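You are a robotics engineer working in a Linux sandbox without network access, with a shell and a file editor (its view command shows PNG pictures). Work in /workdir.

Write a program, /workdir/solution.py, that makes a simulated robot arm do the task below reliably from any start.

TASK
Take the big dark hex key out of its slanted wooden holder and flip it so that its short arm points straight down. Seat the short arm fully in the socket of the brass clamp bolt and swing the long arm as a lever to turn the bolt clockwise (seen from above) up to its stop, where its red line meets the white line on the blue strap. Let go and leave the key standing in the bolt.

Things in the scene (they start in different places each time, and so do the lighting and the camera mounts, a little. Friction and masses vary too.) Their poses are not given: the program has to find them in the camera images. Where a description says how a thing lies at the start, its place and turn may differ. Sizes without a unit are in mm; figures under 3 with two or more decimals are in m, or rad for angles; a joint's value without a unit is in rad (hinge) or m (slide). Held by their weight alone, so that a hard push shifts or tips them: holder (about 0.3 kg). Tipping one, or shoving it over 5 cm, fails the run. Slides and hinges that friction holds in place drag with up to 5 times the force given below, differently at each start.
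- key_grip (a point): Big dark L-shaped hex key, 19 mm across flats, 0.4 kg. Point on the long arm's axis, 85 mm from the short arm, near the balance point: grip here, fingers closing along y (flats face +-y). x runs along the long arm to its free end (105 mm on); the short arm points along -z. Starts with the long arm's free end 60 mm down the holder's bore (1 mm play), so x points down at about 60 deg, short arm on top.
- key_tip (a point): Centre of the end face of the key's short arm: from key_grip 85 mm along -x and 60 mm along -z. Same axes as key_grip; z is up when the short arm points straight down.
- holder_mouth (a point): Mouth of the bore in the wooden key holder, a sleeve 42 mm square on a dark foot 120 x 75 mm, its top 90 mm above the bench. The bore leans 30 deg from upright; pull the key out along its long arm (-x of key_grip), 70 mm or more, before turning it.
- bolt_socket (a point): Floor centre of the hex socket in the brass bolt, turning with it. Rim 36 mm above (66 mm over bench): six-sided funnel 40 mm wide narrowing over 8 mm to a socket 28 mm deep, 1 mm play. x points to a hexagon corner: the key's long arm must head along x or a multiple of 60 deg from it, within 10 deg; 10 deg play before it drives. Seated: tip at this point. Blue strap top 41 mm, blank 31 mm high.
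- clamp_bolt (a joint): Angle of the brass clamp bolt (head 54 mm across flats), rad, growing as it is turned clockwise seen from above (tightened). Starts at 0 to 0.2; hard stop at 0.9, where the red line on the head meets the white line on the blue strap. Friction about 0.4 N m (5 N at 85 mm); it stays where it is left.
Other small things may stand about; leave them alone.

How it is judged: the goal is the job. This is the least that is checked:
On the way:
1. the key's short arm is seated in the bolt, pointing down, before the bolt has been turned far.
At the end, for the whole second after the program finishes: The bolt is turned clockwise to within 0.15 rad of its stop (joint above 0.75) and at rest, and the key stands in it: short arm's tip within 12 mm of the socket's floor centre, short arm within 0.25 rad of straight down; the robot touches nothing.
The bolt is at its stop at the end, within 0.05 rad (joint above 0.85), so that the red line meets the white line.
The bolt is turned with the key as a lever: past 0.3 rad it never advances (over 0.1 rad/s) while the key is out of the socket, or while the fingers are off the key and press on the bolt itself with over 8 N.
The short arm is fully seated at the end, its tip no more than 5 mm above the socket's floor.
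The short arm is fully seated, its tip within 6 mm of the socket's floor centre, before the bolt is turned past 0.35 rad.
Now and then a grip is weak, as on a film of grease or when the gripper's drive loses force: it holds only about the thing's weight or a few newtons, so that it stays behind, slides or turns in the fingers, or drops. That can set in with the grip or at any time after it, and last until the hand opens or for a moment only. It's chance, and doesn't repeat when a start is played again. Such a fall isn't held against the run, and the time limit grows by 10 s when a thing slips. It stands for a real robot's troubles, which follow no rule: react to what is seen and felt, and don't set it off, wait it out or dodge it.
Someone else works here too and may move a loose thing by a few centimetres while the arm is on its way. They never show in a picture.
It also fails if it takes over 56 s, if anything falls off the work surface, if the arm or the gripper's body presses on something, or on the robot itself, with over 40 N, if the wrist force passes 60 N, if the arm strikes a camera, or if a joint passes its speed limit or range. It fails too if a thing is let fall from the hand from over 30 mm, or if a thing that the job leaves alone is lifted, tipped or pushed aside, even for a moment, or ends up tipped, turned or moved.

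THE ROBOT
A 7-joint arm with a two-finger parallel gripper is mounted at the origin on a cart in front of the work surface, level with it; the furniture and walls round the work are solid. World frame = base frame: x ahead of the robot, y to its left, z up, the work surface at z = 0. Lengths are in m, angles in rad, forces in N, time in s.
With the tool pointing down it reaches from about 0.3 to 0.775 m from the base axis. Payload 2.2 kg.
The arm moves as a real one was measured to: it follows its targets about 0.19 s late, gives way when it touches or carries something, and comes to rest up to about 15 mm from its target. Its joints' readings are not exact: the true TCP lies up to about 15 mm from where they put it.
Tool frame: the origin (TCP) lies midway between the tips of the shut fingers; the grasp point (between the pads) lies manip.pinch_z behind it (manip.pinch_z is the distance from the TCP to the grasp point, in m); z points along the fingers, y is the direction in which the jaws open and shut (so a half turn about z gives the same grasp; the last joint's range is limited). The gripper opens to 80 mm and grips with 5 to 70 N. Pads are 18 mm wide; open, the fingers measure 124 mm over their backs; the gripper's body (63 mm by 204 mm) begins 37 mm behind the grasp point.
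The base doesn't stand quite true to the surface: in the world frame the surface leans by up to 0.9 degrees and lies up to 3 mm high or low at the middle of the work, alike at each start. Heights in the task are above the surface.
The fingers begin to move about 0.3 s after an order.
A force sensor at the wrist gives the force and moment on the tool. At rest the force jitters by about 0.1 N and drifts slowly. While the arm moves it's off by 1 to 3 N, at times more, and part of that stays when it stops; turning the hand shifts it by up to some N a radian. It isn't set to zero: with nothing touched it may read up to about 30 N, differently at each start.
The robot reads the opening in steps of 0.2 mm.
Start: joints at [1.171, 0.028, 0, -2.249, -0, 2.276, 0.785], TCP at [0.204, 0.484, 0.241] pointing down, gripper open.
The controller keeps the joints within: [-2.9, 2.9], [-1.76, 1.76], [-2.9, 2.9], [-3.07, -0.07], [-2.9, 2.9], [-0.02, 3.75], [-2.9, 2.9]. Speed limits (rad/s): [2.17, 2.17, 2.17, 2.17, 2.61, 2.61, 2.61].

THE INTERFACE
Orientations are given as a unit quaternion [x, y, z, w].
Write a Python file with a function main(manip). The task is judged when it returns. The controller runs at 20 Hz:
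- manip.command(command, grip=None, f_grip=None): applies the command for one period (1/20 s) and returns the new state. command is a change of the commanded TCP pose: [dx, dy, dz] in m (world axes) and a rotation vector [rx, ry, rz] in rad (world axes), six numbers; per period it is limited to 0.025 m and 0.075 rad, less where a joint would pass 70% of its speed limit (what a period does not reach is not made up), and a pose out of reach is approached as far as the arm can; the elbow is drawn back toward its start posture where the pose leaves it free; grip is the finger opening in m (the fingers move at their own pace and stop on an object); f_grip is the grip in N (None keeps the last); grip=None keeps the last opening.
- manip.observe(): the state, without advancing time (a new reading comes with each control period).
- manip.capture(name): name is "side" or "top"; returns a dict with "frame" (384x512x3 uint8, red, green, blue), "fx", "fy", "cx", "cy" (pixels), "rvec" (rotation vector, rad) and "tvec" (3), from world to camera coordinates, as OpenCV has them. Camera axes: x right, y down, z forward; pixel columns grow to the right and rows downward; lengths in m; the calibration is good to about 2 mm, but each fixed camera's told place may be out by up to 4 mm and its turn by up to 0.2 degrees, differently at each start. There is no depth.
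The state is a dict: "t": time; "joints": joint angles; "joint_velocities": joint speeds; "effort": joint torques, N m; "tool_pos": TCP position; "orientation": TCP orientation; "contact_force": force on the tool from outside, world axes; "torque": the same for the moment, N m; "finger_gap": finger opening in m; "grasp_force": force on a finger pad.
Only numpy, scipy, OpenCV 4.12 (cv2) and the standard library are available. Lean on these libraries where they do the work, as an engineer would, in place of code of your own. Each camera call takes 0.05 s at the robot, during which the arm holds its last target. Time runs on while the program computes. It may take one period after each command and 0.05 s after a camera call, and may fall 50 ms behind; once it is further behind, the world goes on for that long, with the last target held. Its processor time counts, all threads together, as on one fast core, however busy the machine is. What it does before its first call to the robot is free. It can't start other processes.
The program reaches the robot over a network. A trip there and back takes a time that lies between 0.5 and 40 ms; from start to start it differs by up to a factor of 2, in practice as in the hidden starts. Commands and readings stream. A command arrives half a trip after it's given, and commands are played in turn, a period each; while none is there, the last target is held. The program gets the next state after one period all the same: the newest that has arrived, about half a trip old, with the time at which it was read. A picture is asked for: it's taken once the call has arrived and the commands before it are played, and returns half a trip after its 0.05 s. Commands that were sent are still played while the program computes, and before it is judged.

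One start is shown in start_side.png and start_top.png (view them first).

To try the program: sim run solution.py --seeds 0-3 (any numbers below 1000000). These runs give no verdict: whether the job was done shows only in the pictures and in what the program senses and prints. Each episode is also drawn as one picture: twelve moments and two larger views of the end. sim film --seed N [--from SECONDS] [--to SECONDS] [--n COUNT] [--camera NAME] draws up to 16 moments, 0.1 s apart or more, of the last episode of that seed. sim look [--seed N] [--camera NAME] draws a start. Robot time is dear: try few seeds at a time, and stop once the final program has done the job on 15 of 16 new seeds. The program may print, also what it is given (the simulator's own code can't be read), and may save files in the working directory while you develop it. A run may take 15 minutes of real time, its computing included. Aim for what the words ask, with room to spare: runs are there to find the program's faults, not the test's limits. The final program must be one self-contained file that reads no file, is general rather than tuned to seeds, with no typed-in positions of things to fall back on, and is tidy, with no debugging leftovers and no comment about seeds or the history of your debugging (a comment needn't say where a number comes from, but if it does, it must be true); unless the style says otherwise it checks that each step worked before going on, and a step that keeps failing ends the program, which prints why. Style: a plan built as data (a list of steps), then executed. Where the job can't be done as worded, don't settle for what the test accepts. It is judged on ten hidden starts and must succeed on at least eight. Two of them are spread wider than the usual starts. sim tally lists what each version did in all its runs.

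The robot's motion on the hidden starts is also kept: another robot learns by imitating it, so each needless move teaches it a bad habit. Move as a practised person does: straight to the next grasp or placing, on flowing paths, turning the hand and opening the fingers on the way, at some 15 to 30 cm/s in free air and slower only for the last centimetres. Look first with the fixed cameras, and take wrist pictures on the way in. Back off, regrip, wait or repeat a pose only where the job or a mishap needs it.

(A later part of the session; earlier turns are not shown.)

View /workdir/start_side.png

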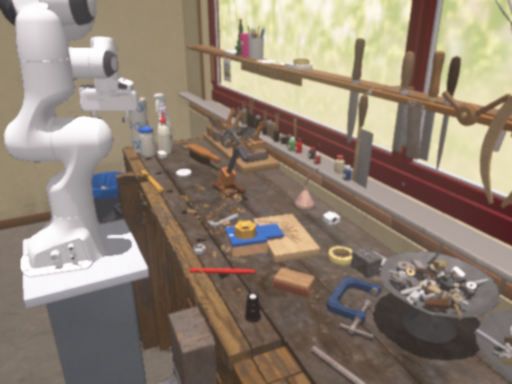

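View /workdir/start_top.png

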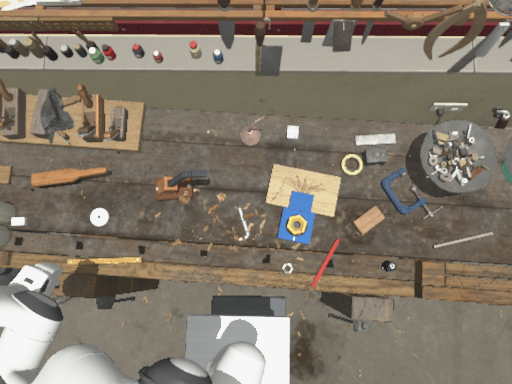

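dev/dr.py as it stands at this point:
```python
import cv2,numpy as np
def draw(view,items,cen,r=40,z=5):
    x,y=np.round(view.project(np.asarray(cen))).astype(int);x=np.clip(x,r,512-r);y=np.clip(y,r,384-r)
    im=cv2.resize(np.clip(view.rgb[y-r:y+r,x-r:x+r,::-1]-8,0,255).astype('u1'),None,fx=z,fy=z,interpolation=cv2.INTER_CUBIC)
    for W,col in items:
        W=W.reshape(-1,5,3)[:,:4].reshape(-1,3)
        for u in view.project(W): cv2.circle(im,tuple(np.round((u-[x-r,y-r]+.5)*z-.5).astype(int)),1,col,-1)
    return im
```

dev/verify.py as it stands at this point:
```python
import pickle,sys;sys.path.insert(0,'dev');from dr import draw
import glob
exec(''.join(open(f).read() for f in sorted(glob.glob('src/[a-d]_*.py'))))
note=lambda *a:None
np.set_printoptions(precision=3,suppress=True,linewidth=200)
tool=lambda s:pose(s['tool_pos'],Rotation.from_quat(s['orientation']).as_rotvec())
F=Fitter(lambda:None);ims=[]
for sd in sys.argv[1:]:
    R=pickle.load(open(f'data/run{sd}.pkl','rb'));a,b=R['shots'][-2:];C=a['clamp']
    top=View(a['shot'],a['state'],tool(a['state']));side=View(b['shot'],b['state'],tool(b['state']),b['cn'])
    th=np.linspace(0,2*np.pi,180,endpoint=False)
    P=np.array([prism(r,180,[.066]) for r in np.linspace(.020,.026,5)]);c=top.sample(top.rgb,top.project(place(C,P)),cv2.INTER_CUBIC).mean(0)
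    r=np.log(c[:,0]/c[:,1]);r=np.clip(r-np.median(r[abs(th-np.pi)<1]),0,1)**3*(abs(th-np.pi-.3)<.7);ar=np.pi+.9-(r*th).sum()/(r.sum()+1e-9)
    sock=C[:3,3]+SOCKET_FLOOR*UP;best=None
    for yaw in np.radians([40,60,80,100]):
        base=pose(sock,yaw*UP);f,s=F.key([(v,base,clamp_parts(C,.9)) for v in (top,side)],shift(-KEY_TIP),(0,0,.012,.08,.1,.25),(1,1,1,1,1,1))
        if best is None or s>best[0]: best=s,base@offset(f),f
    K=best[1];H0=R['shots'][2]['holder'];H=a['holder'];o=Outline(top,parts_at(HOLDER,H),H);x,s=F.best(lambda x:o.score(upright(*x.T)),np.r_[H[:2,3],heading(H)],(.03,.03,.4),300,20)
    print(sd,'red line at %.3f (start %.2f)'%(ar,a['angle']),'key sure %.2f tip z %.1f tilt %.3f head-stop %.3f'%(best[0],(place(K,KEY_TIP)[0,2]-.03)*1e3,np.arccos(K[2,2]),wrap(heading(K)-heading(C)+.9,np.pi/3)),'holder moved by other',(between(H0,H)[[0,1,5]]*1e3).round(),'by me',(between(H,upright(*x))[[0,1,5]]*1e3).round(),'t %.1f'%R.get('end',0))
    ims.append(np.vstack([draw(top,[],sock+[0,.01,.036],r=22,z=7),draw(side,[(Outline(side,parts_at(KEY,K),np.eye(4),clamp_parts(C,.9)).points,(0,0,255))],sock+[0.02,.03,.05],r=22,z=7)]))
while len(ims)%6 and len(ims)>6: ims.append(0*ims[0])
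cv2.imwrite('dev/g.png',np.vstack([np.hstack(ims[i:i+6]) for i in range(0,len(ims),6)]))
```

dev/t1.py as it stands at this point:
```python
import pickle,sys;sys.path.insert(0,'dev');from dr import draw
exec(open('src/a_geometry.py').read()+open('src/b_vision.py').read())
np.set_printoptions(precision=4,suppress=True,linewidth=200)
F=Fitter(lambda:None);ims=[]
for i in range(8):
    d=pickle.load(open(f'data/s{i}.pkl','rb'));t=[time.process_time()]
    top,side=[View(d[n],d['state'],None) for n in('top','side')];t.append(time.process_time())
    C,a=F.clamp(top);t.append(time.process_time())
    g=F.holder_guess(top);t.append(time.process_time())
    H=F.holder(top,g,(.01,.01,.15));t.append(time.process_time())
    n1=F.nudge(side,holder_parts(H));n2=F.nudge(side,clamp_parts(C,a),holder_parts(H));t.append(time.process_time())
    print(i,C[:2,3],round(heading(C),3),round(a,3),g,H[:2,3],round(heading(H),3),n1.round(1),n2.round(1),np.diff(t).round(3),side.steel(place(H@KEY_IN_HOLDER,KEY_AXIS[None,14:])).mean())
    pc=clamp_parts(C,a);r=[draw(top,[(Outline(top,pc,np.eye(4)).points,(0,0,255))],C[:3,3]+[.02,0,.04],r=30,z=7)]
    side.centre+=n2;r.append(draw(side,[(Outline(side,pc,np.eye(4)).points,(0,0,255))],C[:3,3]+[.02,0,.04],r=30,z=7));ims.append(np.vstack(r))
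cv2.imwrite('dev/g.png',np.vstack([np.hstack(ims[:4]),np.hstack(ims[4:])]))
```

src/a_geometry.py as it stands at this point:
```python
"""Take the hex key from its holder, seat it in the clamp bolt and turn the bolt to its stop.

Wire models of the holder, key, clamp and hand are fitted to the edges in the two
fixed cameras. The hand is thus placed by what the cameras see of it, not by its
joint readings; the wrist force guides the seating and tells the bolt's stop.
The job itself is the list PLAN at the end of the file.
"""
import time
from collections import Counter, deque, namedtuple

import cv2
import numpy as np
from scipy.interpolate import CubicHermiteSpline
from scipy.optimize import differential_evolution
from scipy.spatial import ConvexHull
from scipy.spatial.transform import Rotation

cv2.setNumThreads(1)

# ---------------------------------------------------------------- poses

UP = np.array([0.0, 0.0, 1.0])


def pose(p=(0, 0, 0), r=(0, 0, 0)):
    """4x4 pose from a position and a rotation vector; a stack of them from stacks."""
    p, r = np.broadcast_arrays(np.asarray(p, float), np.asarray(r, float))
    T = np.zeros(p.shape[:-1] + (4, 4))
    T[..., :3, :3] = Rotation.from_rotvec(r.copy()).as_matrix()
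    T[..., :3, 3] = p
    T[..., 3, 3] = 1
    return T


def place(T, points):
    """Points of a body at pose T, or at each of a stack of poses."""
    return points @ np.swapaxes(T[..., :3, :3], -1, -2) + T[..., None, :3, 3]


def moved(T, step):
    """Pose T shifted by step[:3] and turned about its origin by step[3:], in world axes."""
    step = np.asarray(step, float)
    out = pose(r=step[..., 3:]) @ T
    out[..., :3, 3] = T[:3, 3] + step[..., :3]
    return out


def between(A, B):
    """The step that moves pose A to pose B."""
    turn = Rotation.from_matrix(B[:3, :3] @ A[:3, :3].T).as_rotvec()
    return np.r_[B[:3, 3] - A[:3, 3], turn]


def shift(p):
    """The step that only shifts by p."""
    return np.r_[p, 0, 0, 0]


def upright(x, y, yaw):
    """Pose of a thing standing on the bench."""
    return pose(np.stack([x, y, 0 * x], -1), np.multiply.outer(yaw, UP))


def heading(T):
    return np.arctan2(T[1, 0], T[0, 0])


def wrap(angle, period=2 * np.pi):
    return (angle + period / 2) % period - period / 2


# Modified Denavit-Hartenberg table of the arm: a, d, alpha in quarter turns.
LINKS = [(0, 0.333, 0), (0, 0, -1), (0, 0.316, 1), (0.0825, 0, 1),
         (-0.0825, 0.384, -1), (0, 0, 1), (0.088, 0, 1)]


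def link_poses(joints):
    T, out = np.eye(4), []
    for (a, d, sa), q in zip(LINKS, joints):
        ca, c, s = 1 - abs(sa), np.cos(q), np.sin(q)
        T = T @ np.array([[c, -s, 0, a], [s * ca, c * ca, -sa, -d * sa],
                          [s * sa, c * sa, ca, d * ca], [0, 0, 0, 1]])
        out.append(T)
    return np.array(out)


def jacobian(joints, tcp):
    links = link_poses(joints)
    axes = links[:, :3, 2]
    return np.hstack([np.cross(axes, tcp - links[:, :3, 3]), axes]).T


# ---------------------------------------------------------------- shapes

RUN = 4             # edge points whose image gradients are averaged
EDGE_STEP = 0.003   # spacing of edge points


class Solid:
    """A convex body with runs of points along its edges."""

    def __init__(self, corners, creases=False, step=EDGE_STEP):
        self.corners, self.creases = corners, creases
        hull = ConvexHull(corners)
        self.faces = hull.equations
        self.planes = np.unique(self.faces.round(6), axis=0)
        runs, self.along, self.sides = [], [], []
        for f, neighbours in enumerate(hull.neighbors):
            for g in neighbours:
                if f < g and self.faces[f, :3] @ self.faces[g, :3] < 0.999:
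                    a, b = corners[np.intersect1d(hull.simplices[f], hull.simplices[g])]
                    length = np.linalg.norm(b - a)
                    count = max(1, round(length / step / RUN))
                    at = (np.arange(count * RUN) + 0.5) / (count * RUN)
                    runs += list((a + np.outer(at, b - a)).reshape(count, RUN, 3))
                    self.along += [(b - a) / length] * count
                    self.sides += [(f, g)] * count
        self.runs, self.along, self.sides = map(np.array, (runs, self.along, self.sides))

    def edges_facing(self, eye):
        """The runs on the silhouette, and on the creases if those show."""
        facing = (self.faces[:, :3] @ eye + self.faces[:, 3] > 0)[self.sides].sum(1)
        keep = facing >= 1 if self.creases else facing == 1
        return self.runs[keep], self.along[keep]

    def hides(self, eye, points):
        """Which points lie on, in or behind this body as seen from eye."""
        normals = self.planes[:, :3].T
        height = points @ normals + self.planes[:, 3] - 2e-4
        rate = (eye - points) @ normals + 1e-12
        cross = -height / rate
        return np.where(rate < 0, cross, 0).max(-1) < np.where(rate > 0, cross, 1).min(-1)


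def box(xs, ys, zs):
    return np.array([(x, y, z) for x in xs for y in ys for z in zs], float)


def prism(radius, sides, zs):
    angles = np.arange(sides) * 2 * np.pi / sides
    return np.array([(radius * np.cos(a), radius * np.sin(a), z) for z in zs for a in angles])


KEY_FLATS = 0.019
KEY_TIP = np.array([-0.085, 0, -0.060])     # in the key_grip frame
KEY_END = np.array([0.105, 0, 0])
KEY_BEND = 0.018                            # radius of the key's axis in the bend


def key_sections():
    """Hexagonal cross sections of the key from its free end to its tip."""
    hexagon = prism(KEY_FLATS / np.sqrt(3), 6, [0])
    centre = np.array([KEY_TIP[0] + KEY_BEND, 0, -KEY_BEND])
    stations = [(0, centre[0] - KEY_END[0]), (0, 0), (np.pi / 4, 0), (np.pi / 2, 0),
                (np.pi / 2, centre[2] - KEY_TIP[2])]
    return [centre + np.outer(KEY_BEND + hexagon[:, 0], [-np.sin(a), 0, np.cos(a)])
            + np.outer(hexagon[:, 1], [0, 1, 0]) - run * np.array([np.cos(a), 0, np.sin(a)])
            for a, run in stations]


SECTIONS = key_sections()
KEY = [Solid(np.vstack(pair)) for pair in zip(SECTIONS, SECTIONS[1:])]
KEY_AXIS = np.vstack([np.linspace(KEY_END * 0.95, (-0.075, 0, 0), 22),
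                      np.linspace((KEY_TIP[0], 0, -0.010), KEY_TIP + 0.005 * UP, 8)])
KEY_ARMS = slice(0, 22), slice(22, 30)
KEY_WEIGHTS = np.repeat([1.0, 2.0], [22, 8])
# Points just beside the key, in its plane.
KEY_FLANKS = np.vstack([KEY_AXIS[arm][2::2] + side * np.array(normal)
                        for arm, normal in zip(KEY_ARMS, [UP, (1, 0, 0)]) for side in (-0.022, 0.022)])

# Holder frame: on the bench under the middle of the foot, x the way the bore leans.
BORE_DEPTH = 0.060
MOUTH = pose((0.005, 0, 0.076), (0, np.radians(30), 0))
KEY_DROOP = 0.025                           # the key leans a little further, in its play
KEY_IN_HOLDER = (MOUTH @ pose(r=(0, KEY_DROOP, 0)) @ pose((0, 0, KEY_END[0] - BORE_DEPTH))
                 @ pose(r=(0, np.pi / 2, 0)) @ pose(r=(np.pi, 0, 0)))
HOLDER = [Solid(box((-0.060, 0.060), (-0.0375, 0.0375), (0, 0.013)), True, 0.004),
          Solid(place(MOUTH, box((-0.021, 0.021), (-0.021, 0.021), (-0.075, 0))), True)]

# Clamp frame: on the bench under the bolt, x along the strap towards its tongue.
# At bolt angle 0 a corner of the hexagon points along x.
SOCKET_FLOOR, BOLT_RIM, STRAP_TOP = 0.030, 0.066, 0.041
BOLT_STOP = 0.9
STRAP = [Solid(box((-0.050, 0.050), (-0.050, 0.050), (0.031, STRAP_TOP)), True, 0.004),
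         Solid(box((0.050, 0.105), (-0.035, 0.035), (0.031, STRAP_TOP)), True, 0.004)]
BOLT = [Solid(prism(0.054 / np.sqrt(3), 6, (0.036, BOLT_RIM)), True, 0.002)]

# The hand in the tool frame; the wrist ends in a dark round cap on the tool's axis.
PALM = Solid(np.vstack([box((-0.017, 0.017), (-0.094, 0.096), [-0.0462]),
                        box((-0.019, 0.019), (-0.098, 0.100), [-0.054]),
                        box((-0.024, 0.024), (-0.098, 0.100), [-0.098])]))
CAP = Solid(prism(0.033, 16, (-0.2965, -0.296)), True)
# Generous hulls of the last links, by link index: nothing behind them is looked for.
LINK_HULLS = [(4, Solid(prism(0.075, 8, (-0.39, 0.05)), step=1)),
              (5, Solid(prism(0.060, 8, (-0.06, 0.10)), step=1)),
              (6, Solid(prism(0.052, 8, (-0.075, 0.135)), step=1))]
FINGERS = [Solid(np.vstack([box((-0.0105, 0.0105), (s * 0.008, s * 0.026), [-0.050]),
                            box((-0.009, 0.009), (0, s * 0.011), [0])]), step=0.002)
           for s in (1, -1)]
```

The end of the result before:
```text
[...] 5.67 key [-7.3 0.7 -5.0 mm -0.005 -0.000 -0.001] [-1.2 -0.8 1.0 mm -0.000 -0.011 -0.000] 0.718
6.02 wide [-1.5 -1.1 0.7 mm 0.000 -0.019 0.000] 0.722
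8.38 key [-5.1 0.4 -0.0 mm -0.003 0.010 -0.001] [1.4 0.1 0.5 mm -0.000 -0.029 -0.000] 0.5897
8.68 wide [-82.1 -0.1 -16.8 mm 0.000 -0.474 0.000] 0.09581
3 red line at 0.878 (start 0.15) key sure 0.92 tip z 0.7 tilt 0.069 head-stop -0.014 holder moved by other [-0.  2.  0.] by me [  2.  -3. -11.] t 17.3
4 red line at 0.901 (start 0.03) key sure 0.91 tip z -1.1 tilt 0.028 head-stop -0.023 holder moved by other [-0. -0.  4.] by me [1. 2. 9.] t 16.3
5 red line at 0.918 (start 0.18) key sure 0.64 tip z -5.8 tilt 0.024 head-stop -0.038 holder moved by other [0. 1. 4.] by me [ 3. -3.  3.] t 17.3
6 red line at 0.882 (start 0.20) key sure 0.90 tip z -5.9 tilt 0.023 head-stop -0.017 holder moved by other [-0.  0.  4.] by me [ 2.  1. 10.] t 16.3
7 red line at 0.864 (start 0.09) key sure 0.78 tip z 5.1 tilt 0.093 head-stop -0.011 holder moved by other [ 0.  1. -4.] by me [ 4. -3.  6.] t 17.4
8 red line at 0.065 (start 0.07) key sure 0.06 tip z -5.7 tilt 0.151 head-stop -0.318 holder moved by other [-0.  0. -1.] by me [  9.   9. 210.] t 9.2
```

```bash
cd /workdir; cat > dev/lib.py <<'E'
import pickle,sys,glob;sys.path.insert(0,'dev');from dr import draw
exec(''.join(open(f).read() for f in sorted(glob.glob('src/[a-d]_*.py'))))
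note=lambda *a:None
np.set_printoptions(precision=3,suppress=True,linewidth=200)
tool=lambda s:pose(s['tool_pos'],Rotation.from_quat(s['orientation']).as_rotvec())
F=Fitter(lambda:None)
def load(sd): return pickle.load(open(f'data/run{sd}.pkl','rb'))
def view(s,n):
    a,b=tool(s['state']),tool(s['before']);sh=.05/max(s['state']['t']-s['before']['t'],.05)
    return View(s['shot'],s['state'],moved(a,sh*between(a,b)),n if s['name']=='side' else (0,0))
def pairs(R):
    S=R['shots'];st=[(n[0],n[2]) for n in R['notes'] if n[1]=='STEP']
    for i in range(0,len(S)-1,2):
        name=[n for t,n in st if t<=S[i]['before']['t']+1e-6][-1]
        n=S[i]['hn'] if name in('reach','draw') else S[i]['cn']
        yield name,[view(S[i],n),view(S[i+1],n)],S[i],S[min(i+2,len(S)-1)]
E
cat > dev/show.py <<'E'
exec(open('dev/lib.py').read())
rows=[]
for sd in sys.argv[1:]:
    r=[]
    for name,V,a,b in list(pairs(load(sd)))[1:5]:
        c=[]
        for v in V:
            H=moved(v.tool,b['error']);K=H@b['held'];sc=hand_parts(v,H)+link_parts(v,H)
            if name=='reach': K=b['holder']@KEY_IN_HOLDER
            if name in('carry','seat'): sc=sc+clamp_parts(a['clamp'],a['angle'])
            c.append(draw(v,[(Outline(v,parts_at(KEY,K),np.eye(4),sc).points,(0,255,0)),(Outline(v,hand_parts(v,H),np.eye(4),link_parts(v,H)+parts_at(KEY,K)).points,(0,0,255))],place(K,np.array([-.02,0,0]))[0],r=44,z=5))
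            sh=~v.hidden(place(K,KEY_AXIS),sc);rgb=v.sample(v.rgb,v.project(place(K,KEY_AXIS[None])))[0][sh]
            print(sd,name,np.flatnonzero(sh).tolist(),(np.log(rgb[:,2]/rgb[:,0])*100).round().astype(int).tolist(),rgb[:,1].round().astype(int).tolist())
        r.append(np.vstack(c))
    while len(r)<4:r.append(0*r[0])
    rows.append(np.hstack(r))
cv2.imwrite('dev/g.png',np.vstack(rows))
E
python3 dev/show.py 8 5
```

View /workdir/dev/g.png

```text
8 reach [0, 1, 2, 3, 4, 5, 6, 7, 8, 9, 10, 11, 12, 13, 14, 15, 16, 17, 18, 19, 20, 21, 22, 23, 24, 25, 26, 27, 28, 29] [-68, -68, -65, -51, -22, 1, 3, 3, 5, 5, 4, 4, 2, 2, 2, 1, 3, 3, 3, 2, 2, 3, 2, 1, 2, 3, 2, 2, 2, 1] [116, 125, 122, 104, 83, 76, 75, 74, 75, 77, 76, 74, 75, 75, 74, 73, 73, 75, 77, 83, 86, 83, 85, 82, 88, 88, 90, 88, 87, 88]
8 reach [0, 1, 2, 3, 4, 5, 6, 7, 8, 9, 10, 11, 12, 13, 14, 15, 16, 17, 18, 19, 20, 21, 22, 23, 24, 25, 26, 27, 28, 29] [-69, -69, -74, -82, -84, -73, -37, -13, -10, -10, -7, -7, -7, -8, -8, -8, -8, -8, -8, -8, -7, -6, -3, -1, 0, 1, 0, 0, 0, -2] [79, 80, 87, 109, 127, 111, 80, 70, 70, 71, 70, 70, 70, 71, 71, 72, 72, 72, 73, 73, 78, 91, 104, 107, 111, 112, 112, 111, 108, 95]
8 draw [7, 8, 9, 10, 11, 12, 13, 14, 15, 16, 17, 18, 19, 20, 21, 22, 23, 24, 25, 26, 27, 28, 29] [-2, 1, 3, 4, 3, 3, 3, 1, 2, 2, 2, 2, 1, 2, 2, 2, 1, 2, 2, 2, 3, 1, 1] [93, 62, 63, 74, 78, 75, 76, 76, 76, 77, 78, 81, 86, 88, 84, 94, 84, 89, 90, 91, 91, 91, 91]
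8 draw [0, 1, 2, 3, 4, 5, 6, 7, 8, 9, 10, 11, 12, 13, 14, 15, 16, 17, 18, 19, 20, 21, 22, 23, 24, 25, 26, 27, 28, 29] [-7, -6, -7, -8, -8, -8, -7, -8, -7, -7, -7, -7, -7, -8, -9, -7, -7, -7, -7, -7, -6, -5, -3, -1, 0, 0, -1, -2, -2, -3] [74, 74, 74, 75, 75, 75, 76, 77, 78, 83, 90, 90, 84, 81, 82, 83, 83, 83, 83, 86, 94, 121, 127, 122, 122, 123, 122, 122, 119, 106]
8 carry [] [] []
8 carry [0, 1, 13, 14, 15, 16, 17, 18, 19, 20, 21, 22, 23, 24, 25, 26, 27, 28, 29] [-5, -6, -4, -4, -5, -6, -6, -5, -5, -5, -7, -10, -10, -10, -10, -10, -11, -11, -12] [80, 82, 76, 76, 76, 77, 79, 84, 85, 86, 89, 87, 86, 85, 84, 84, 85, 85, 84]
8 find key [] [] []
8 find key [0, 1, 13, 14, 15, 16, 17, 18, 19, 20, 21, 22, 23, 24, 25, 26, 27, 28, 29] [-3, -6, -5, -5, -5, -7, -7, -7, -6, -6, -9, -16, -12, -11, -11, -10, -9, -9, -10] [91, 85, 76, 77, 77, 78, 78, 79, 84, 87, 90, 96, 88, 87, 86, 86, 84, 82, 84]
5 reach [0, 1, 2, 3, 4, 5, 6, 7, 8, 9, 10, 11, 12, 13, 14, 15, 16, 17, 18, 19, 20, 21, 22, 23, 24, 25, 26, 27, 28, 29] [-62, -63, -62, -65, -67, -41, -2, 4, 5, 4, 3, 3, 3, 4, 4, 3, 3, 4, 3, 2, 3, 3, 4, 4, 4, 4, 4, 5, 4, 3] [89, 88, 90, 108, 131, 99, 71, 69, 68, 68, 68, 68, 68, 67, 69, 69, 68, 69, 71, 81, 86, 87, 83, 93, 90, 93, 95, 96, 95, 94]
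5 reach [0, 1, 2, 3, 4, 5, 6, 7, 8, 9, 10, 11, 12, 13, 14, 15, 16, 17, 18, 19, 20, 21, 22, 23, 24, 25, 26, 27, 28, 29] [-79, -81, -84, -83, -69, -32, -3, -1, 0, 2, 3, 2, 4, 4, 3, 3, 3, 3, 3, 3, 3, 1, 3, 3, 3, 4, 3, 3, 3, 3] [60, 64, 74, 83, 75, 57, 48, 47, 48, 49, 51, 58, 65, 73, 80, 87, 95, 101, 104, 102, 101, 98, 100, 103, 108, 109, 108, 107, 106, 95]
5 draw [19, 20, 21, 22, 23, 24, 25, 26, 27, 28, 29] [4, 4, 3, 4, 4, 3, 3, 4, 4, 4, 3] [85, 96, 93, 87, 94, 94, 95, 98, 98, 98, 98]
5 draw [0, 1, 2, 3, 4, 5, 6, 7, 8, 9, 10, 11, 12, 13, 14, 15, 16, 17, 18, 19, 20, 21, 22, 23, 24, 25, 26, 27, 28, 29] [3, 2, 1, 0, 2, 3, 4, 1, 2, 2, 3, 4, 3, 3, 3, 3, 4, 4, 4, 4, 3, 2, 3, 4, 4, 4, 4, 3, 3, 3] [46, 46, 46, 46, 46, 46, 46, 46, 47, 46, 46, 49, 53, 58, 65, 74, 83, 92, 98, 98, 98, 107, 99, 102, 106, 106, 106, 104, 103, 86]
5 carry [0, 1, 2] [-1, 1, 1] [243, 245, 244]
5 carry [6, 7, 12, 13, 14, 15, 16, 17, 18, 19, 20, 21, 22, 23, 24, 25, 26, 27, 28, 29] [-3, -3, -2, 3, 3, 2, 0, -1, 0, 2, 2, 2, 3, 3, 2, 3, 2, 2, 2, 1] [102, 112, 67, 62, 62, 63, 64, 65, 71, 87, 98, 101, 86, 79, 73, 67, 65, 65, 65, 65]
5 seat [0, 1, 22, 23, 24] [-3, -2, 4, 3, 3] [136, 226, 83, 82, 82]
5 seat [12, 13, 14, 15, 16, 17, 18, 19, 20, 21, 22, 23, 24] [-1, 3, 3, 3, 1, 1, 1, 2, 2, 3, 2, -2, -11] [70, 63, 62, 63, 63, 64, 75, 90, 94, 96, 85, 79, 74]
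```

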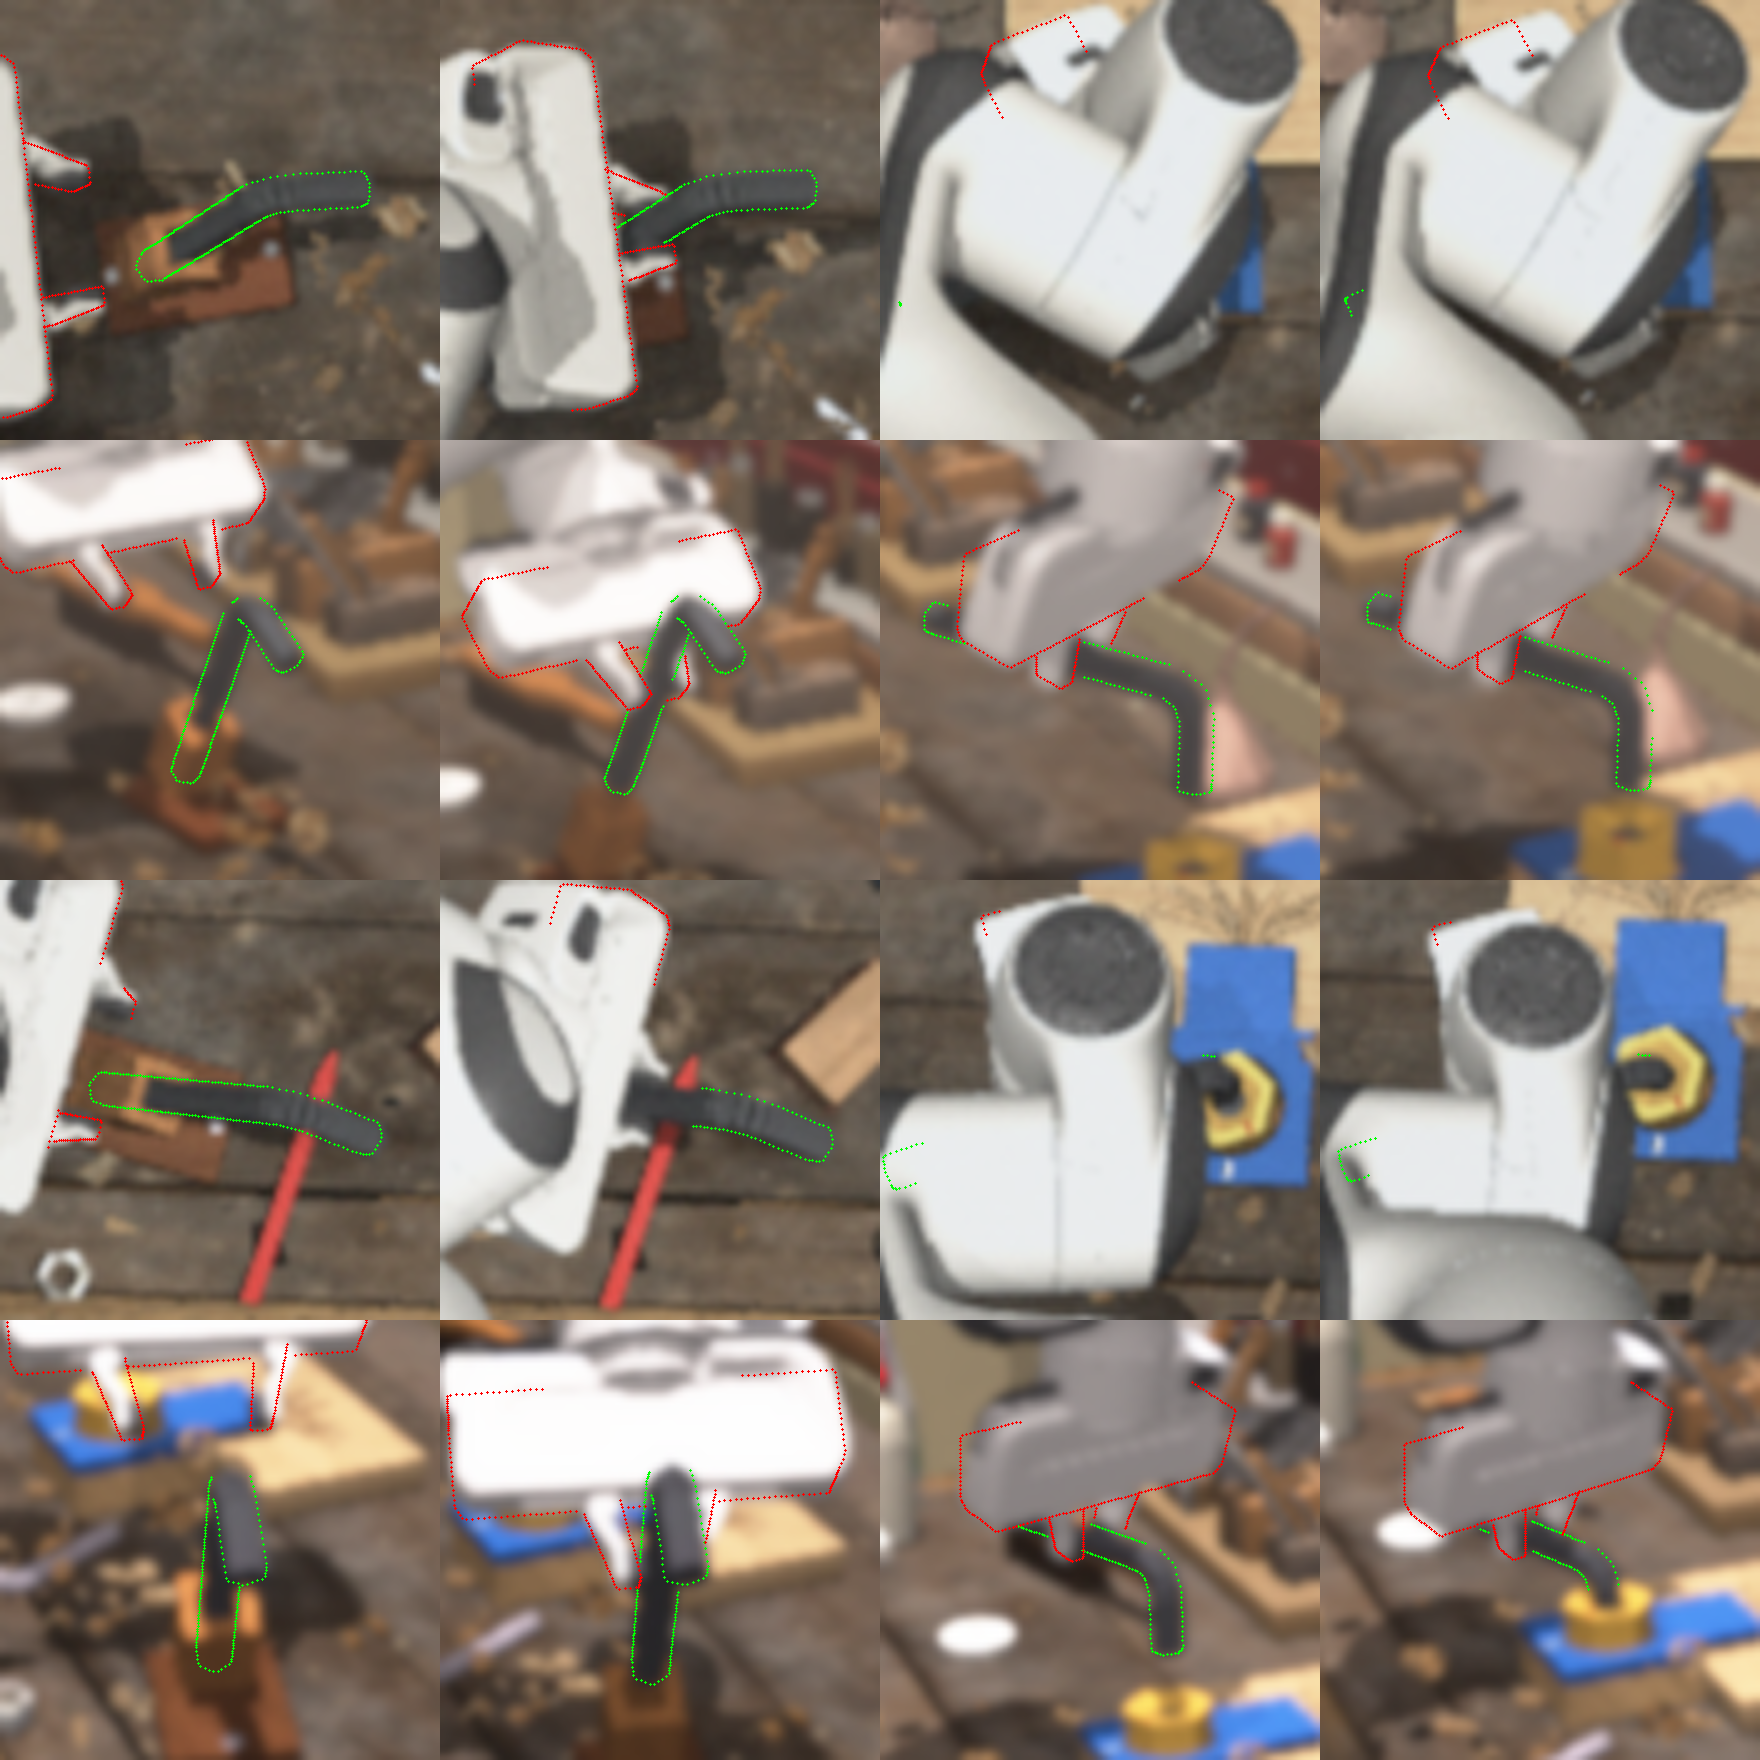

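```bash
cd /workdir; python3 - <<'E'
a=open('src/a_geometry.py').read()
i=a.index("LINK_HULLS =");j=a.index("FINGERS =")
a=a[:i]+'''LINK_HULLS = [(4, Solid(np.vstack([prism(0.065, 8, (-0.39, -0.22)),
                                   box((-0.055, 0.055), (0.06, 0.13), [0.045])]), step=1)),
              (5, Solid(prism(0.056, 8, (-0.13, 0.058)), step=1)),
              (6, Solid(prism(0.049, 8, (-0.075, 0.125)), step=1))]
'''+a[j:]
open('src/a_geometry.py','w').write(a)
E
cat > dev/col.py <<'E'
exec(open('dev/lib.py').read())
for sd in range(9):
  P=list(pairs(load(sd)))
  for k in (0,1):
    print(sd,k,end=' ')
    for name,V,a,b in P[1:5]:
        v=V[k];H=moved(v.tool,b['error']);K=H@b['held'];sc=hand_parts(v,H)+link_parts(v,H)+clamp_parts(a['clamp'],a['angle'])+parts_at(HOLDER,a['holder'])
        if name=='reach': K=b['holder']@KEY_IN_HOLDER
        sh=~v.hidden(place(K,KEY_AXIS),sc);rgb=v.sample(v.rgb,v.project(place(K,KEY_AXIS[None])))[0][sh]
        s=v.rgb[::8,::8];m=np.median(np.log(s[...,2]/s[...,0]))
        bb=v.sample(v.rgb,v.project(box(np.linspace(.38,.65,20),np.linspace(-.4,.4,30),[0])[None]))[0];bb=np.log(bb[:,2]/bb[:,0]);bm=np.median(bb)
        if sh.sum()>5: print('|',name,'img %.2f bench %.2f key-img'%(m,bm),(np.percentile(np.log(rgb[:,2]/rgb[:,0]),[15,50])-m).round(2),end=' ')
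    print()
E
python3 dev/col.py
cat > dev/capcal.py <<'E'
exec(open('dev/lib.py').read())
HAND_SPREAD=np.array([1,1,1,.05,.05,.05])
CAP0=CAP
ims=[]
for sd in range(9):
  P=list(pairs(load(sd)))
  for name,V,a,b in P[1:5]:
    if name not in('reach','draw','carry','seat'):continue
    e=b['error'].copy();e[3:]=0
    O=[Outline(v,hand_parts(v,H),H,link_parts(v,H)+parts_at(KEY,H@b['held'] if name!='reach' else b['holder']@KEY_IN_HOLDER)) for v in V for H in [moved(v.tool,e)]]
    if name in('reach','draw'):
        x,_=F.best(lambda x:sum(o.score(moved(v.tool,x)) for v,o in zip(V,O)),e,[.004]*3+[.04]*3,200,40);print(sd,name,x*1e3)
    elif name=='seat':
        v=V[0];H=moved(v.tool,e);L=H@np.linalg.inv(v.tool)@link_poses(v.state['joints'])[6]@pose(r=-v.state['joints'][6]*UP)
        ims.append(np.vstack([draw(w,[(Outline(w,[(CAP,H)],np.eye(4)).points,(0,0,255))]+[(Outline(w,[p],np.eye(4)).points,(0,255,0)) for p in link_parts(w,H)],L[:3,3],r=44,z=5) for w in V]))
cv2.imwrite('dev/g.png',np.vstack([np.hstack(ims[:4]),np.hstack(ims[4:8])]))
E
python3 dev/capcal.py
```

View /workdir/dev/g.png

```text
0 0 | reach img -0.16 bench -0.19 key-img [0.21 0.22] | draw img -0.16 bench -0.17 key-img [0.21 0.21] 
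0 1 | reach img -0.20 bench -0.25 key-img [0.21 0.25] | draw img -0.20 bench -0.25 key-img [0.24 0.27] | carry img -0.20 bench -0.26 key-img [0.27 0.27] | seat img -0.20 bench -0.21 key-img [0.27 0.28] 
1 0 | reach img -0.19 bench -0.20 key-img [0.24 0.25] | draw img -0.19 bench -0.19 key-img [0.24 0.25] | carry img -0.19 bench -0.22 key-img [0.25 0.25] 
1 1 | reach img -0.22 bench -0.31 key-img [0.27 0.28] | draw img -0.22 bench -0.31 key-img [0.29 0.3 ] | carry img -0.22 bench -0.31 key-img [0.28 0.29] | seat img -0.23 bench -0.31 key-img [0.26 0.29] 
2 0 | reach img -0.18 bench -0.17 key-img [0.24 0.26] | draw img -0.18 bench -0.17 key-img [0.25 0.26] | carry img -0.18 bench -0.18 key-img [0.24 0.25] 
2 1 | reach img -0.20 bench -0.24 key-img [0.28 0.31] | draw img -0.19 bench -0.24 key-img [0.31 0.32] | carry img -0.20 bench -0.26 key-img [0.29 0.3 ] | seat img -0.20 bench -0.25 key-img [0.3  0.31] 
3 0 | reach img -0.15 bench -0.16 key-img [0.22 0.22] | draw img -0.15 bench -0.16 key-img [0.21 0.22] | carry img -0.15 bench -0.16 key-img [0.21 0.21] 
3 1 | reach img -0.22 bench -0.26 key-img [0.23 0.26] | draw img -0.22 bench -0.26 key-img [0.27 0.29] | carry img -0.22 bench -0.27 key-img [0.27 0.28] | seat img -0.22 bench -0.26 key-img [0.27 0.27] 
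4 0 | reach img -0.17 bench -0.19 key-img [0.21 0.23] | draw img -0.17 bench -0.18 key-img [0.21 0.23] 
4 1 | reach img -0.26 bench -0.28 key-img [0.2  0.24] | draw img -0.26 bench -0.28 key-img [0.21 0.24] | carry img -0.25 bench -0.27 key-img [0.25 0.26] | seat img -0.25 bench -0.24 key-img [0.26 0.27] 
5 0 | reach img -0.19 bench -0.20 key-img [0.22 0.23] | draw img -0.19 bench -0.20 key-img [0.22 0.23] | carry img -0.19 bench -0.20 key-img [0.22 0.22] 
5 1 | reach img -0.25 bench -0.30 key-img [0.27 0.28] | draw img -0.25 bench -0.28 key-img [0.27 0.28] | carry img -0.25 bench -0.31 key-img [0.24 0.27] | seat img -0.26 bench -0.31 key-img [0.24 0.27] 
6 0 | reach img -0.15 bench -0.18 key-img [0.19 0.2 ] | draw img -0.15 bench -0.16 key-img [0.18 0.2 ] 
6 1 | reach img -0.24 bench -0.25 key-img [0.28 0.33] | draw img -0.24 bench -0.25 key-img [0.31 0.33] | carry img -0.23 bench -0.22 key-img [0.33 0.34] | seat img -0.23 bench -0.21 key-img [0.33 0.34] 
7 0 | reach img -0.16 bench -0.17 key-img [0.22 0.23] | draw img -0.16 bench -0.17 key-img [0.23 0.24] | carry img -0.16 bench -0.17 key-img [0.22 0.23] 
7 1 | reach img -0.23 bench -0.25 key-img [0.29 0.31] | draw img -0.23 bench -0.23 key-img [0.28 0.29] | carry img -0.23 bench -0.26 key-img [0.24 0.26] | seat img -0.24 bench -0.26 key-img [0.27 0.28] 
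8 0 | reach img -0.21 bench -0.23 key-img [0.23 0.23] | draw img -0.21 bench -0.21 key-img [0.23 0.23] 
8 1 | reach img -0.24 bench -0.32 key-img [0.16 0.17] | draw img -0.24 bench -0.32 key-img [0.16 0.17] | carry img -0.24 bench -0.33 key-img [0.13 0.18] | find key img -0.23 bench -0.32 key-img [0.13 0.16] 
0 reach [ -2.202  -0.798  -5.902 -39.953   1.462 -11.028]
0 draw [ -3.22    1.006  -8.225 -17.394  30.193   2.841]
1 reach [ -6.426   6.1    -6.446  -7.667 -34.361 -14.858]
1 draw [-9.167  7.317 -5.509 10.301 25.636 -4.988]
2 reach [ -1.379   2.955  -4.626 -12.626  -2.929  -4.769]
2 draw [ -3.115   3.317  -4.94  -13.489  19.397 -11.093]
3 reach [ -3.832  -2.06   -4.722 -39.525   5.89    1.835]
3 draw [-6.632  0.863 -5.939 21.129 38.489 -8.657]
4 reach [ -9.951   0.525  -7.076 -39.746   8.565 -14.187]
4 draw [-10.631   0.676  -6.021 -39.874  35.61    8.766]
5 reach [ -4.677   4.806  -7.448  33.511 -39.165  -3.614]
5 draw [ -4.478   2.548  -6.08  -39.978 -23.979   2.876]
6 reach [ -6.249   0.235  -7.646 -38.924  22.816 -11.514]
6 draw [ -5.444   0.098  -6.648 -39.934  13.352   5.825]
7 reach [-3.001  3.199 -5.38  12.246 -9.28  -0.679]
7 draw [ -5.359   3.108  -1.344 -36.858  23.715  -9.979]
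8 reach [ -6.321  -0.744  -5.729 -39.749 -31.142 -23.097]
8 draw [ -7.359  -0.48   -4.486 -39.547  23.307   7.097]
```

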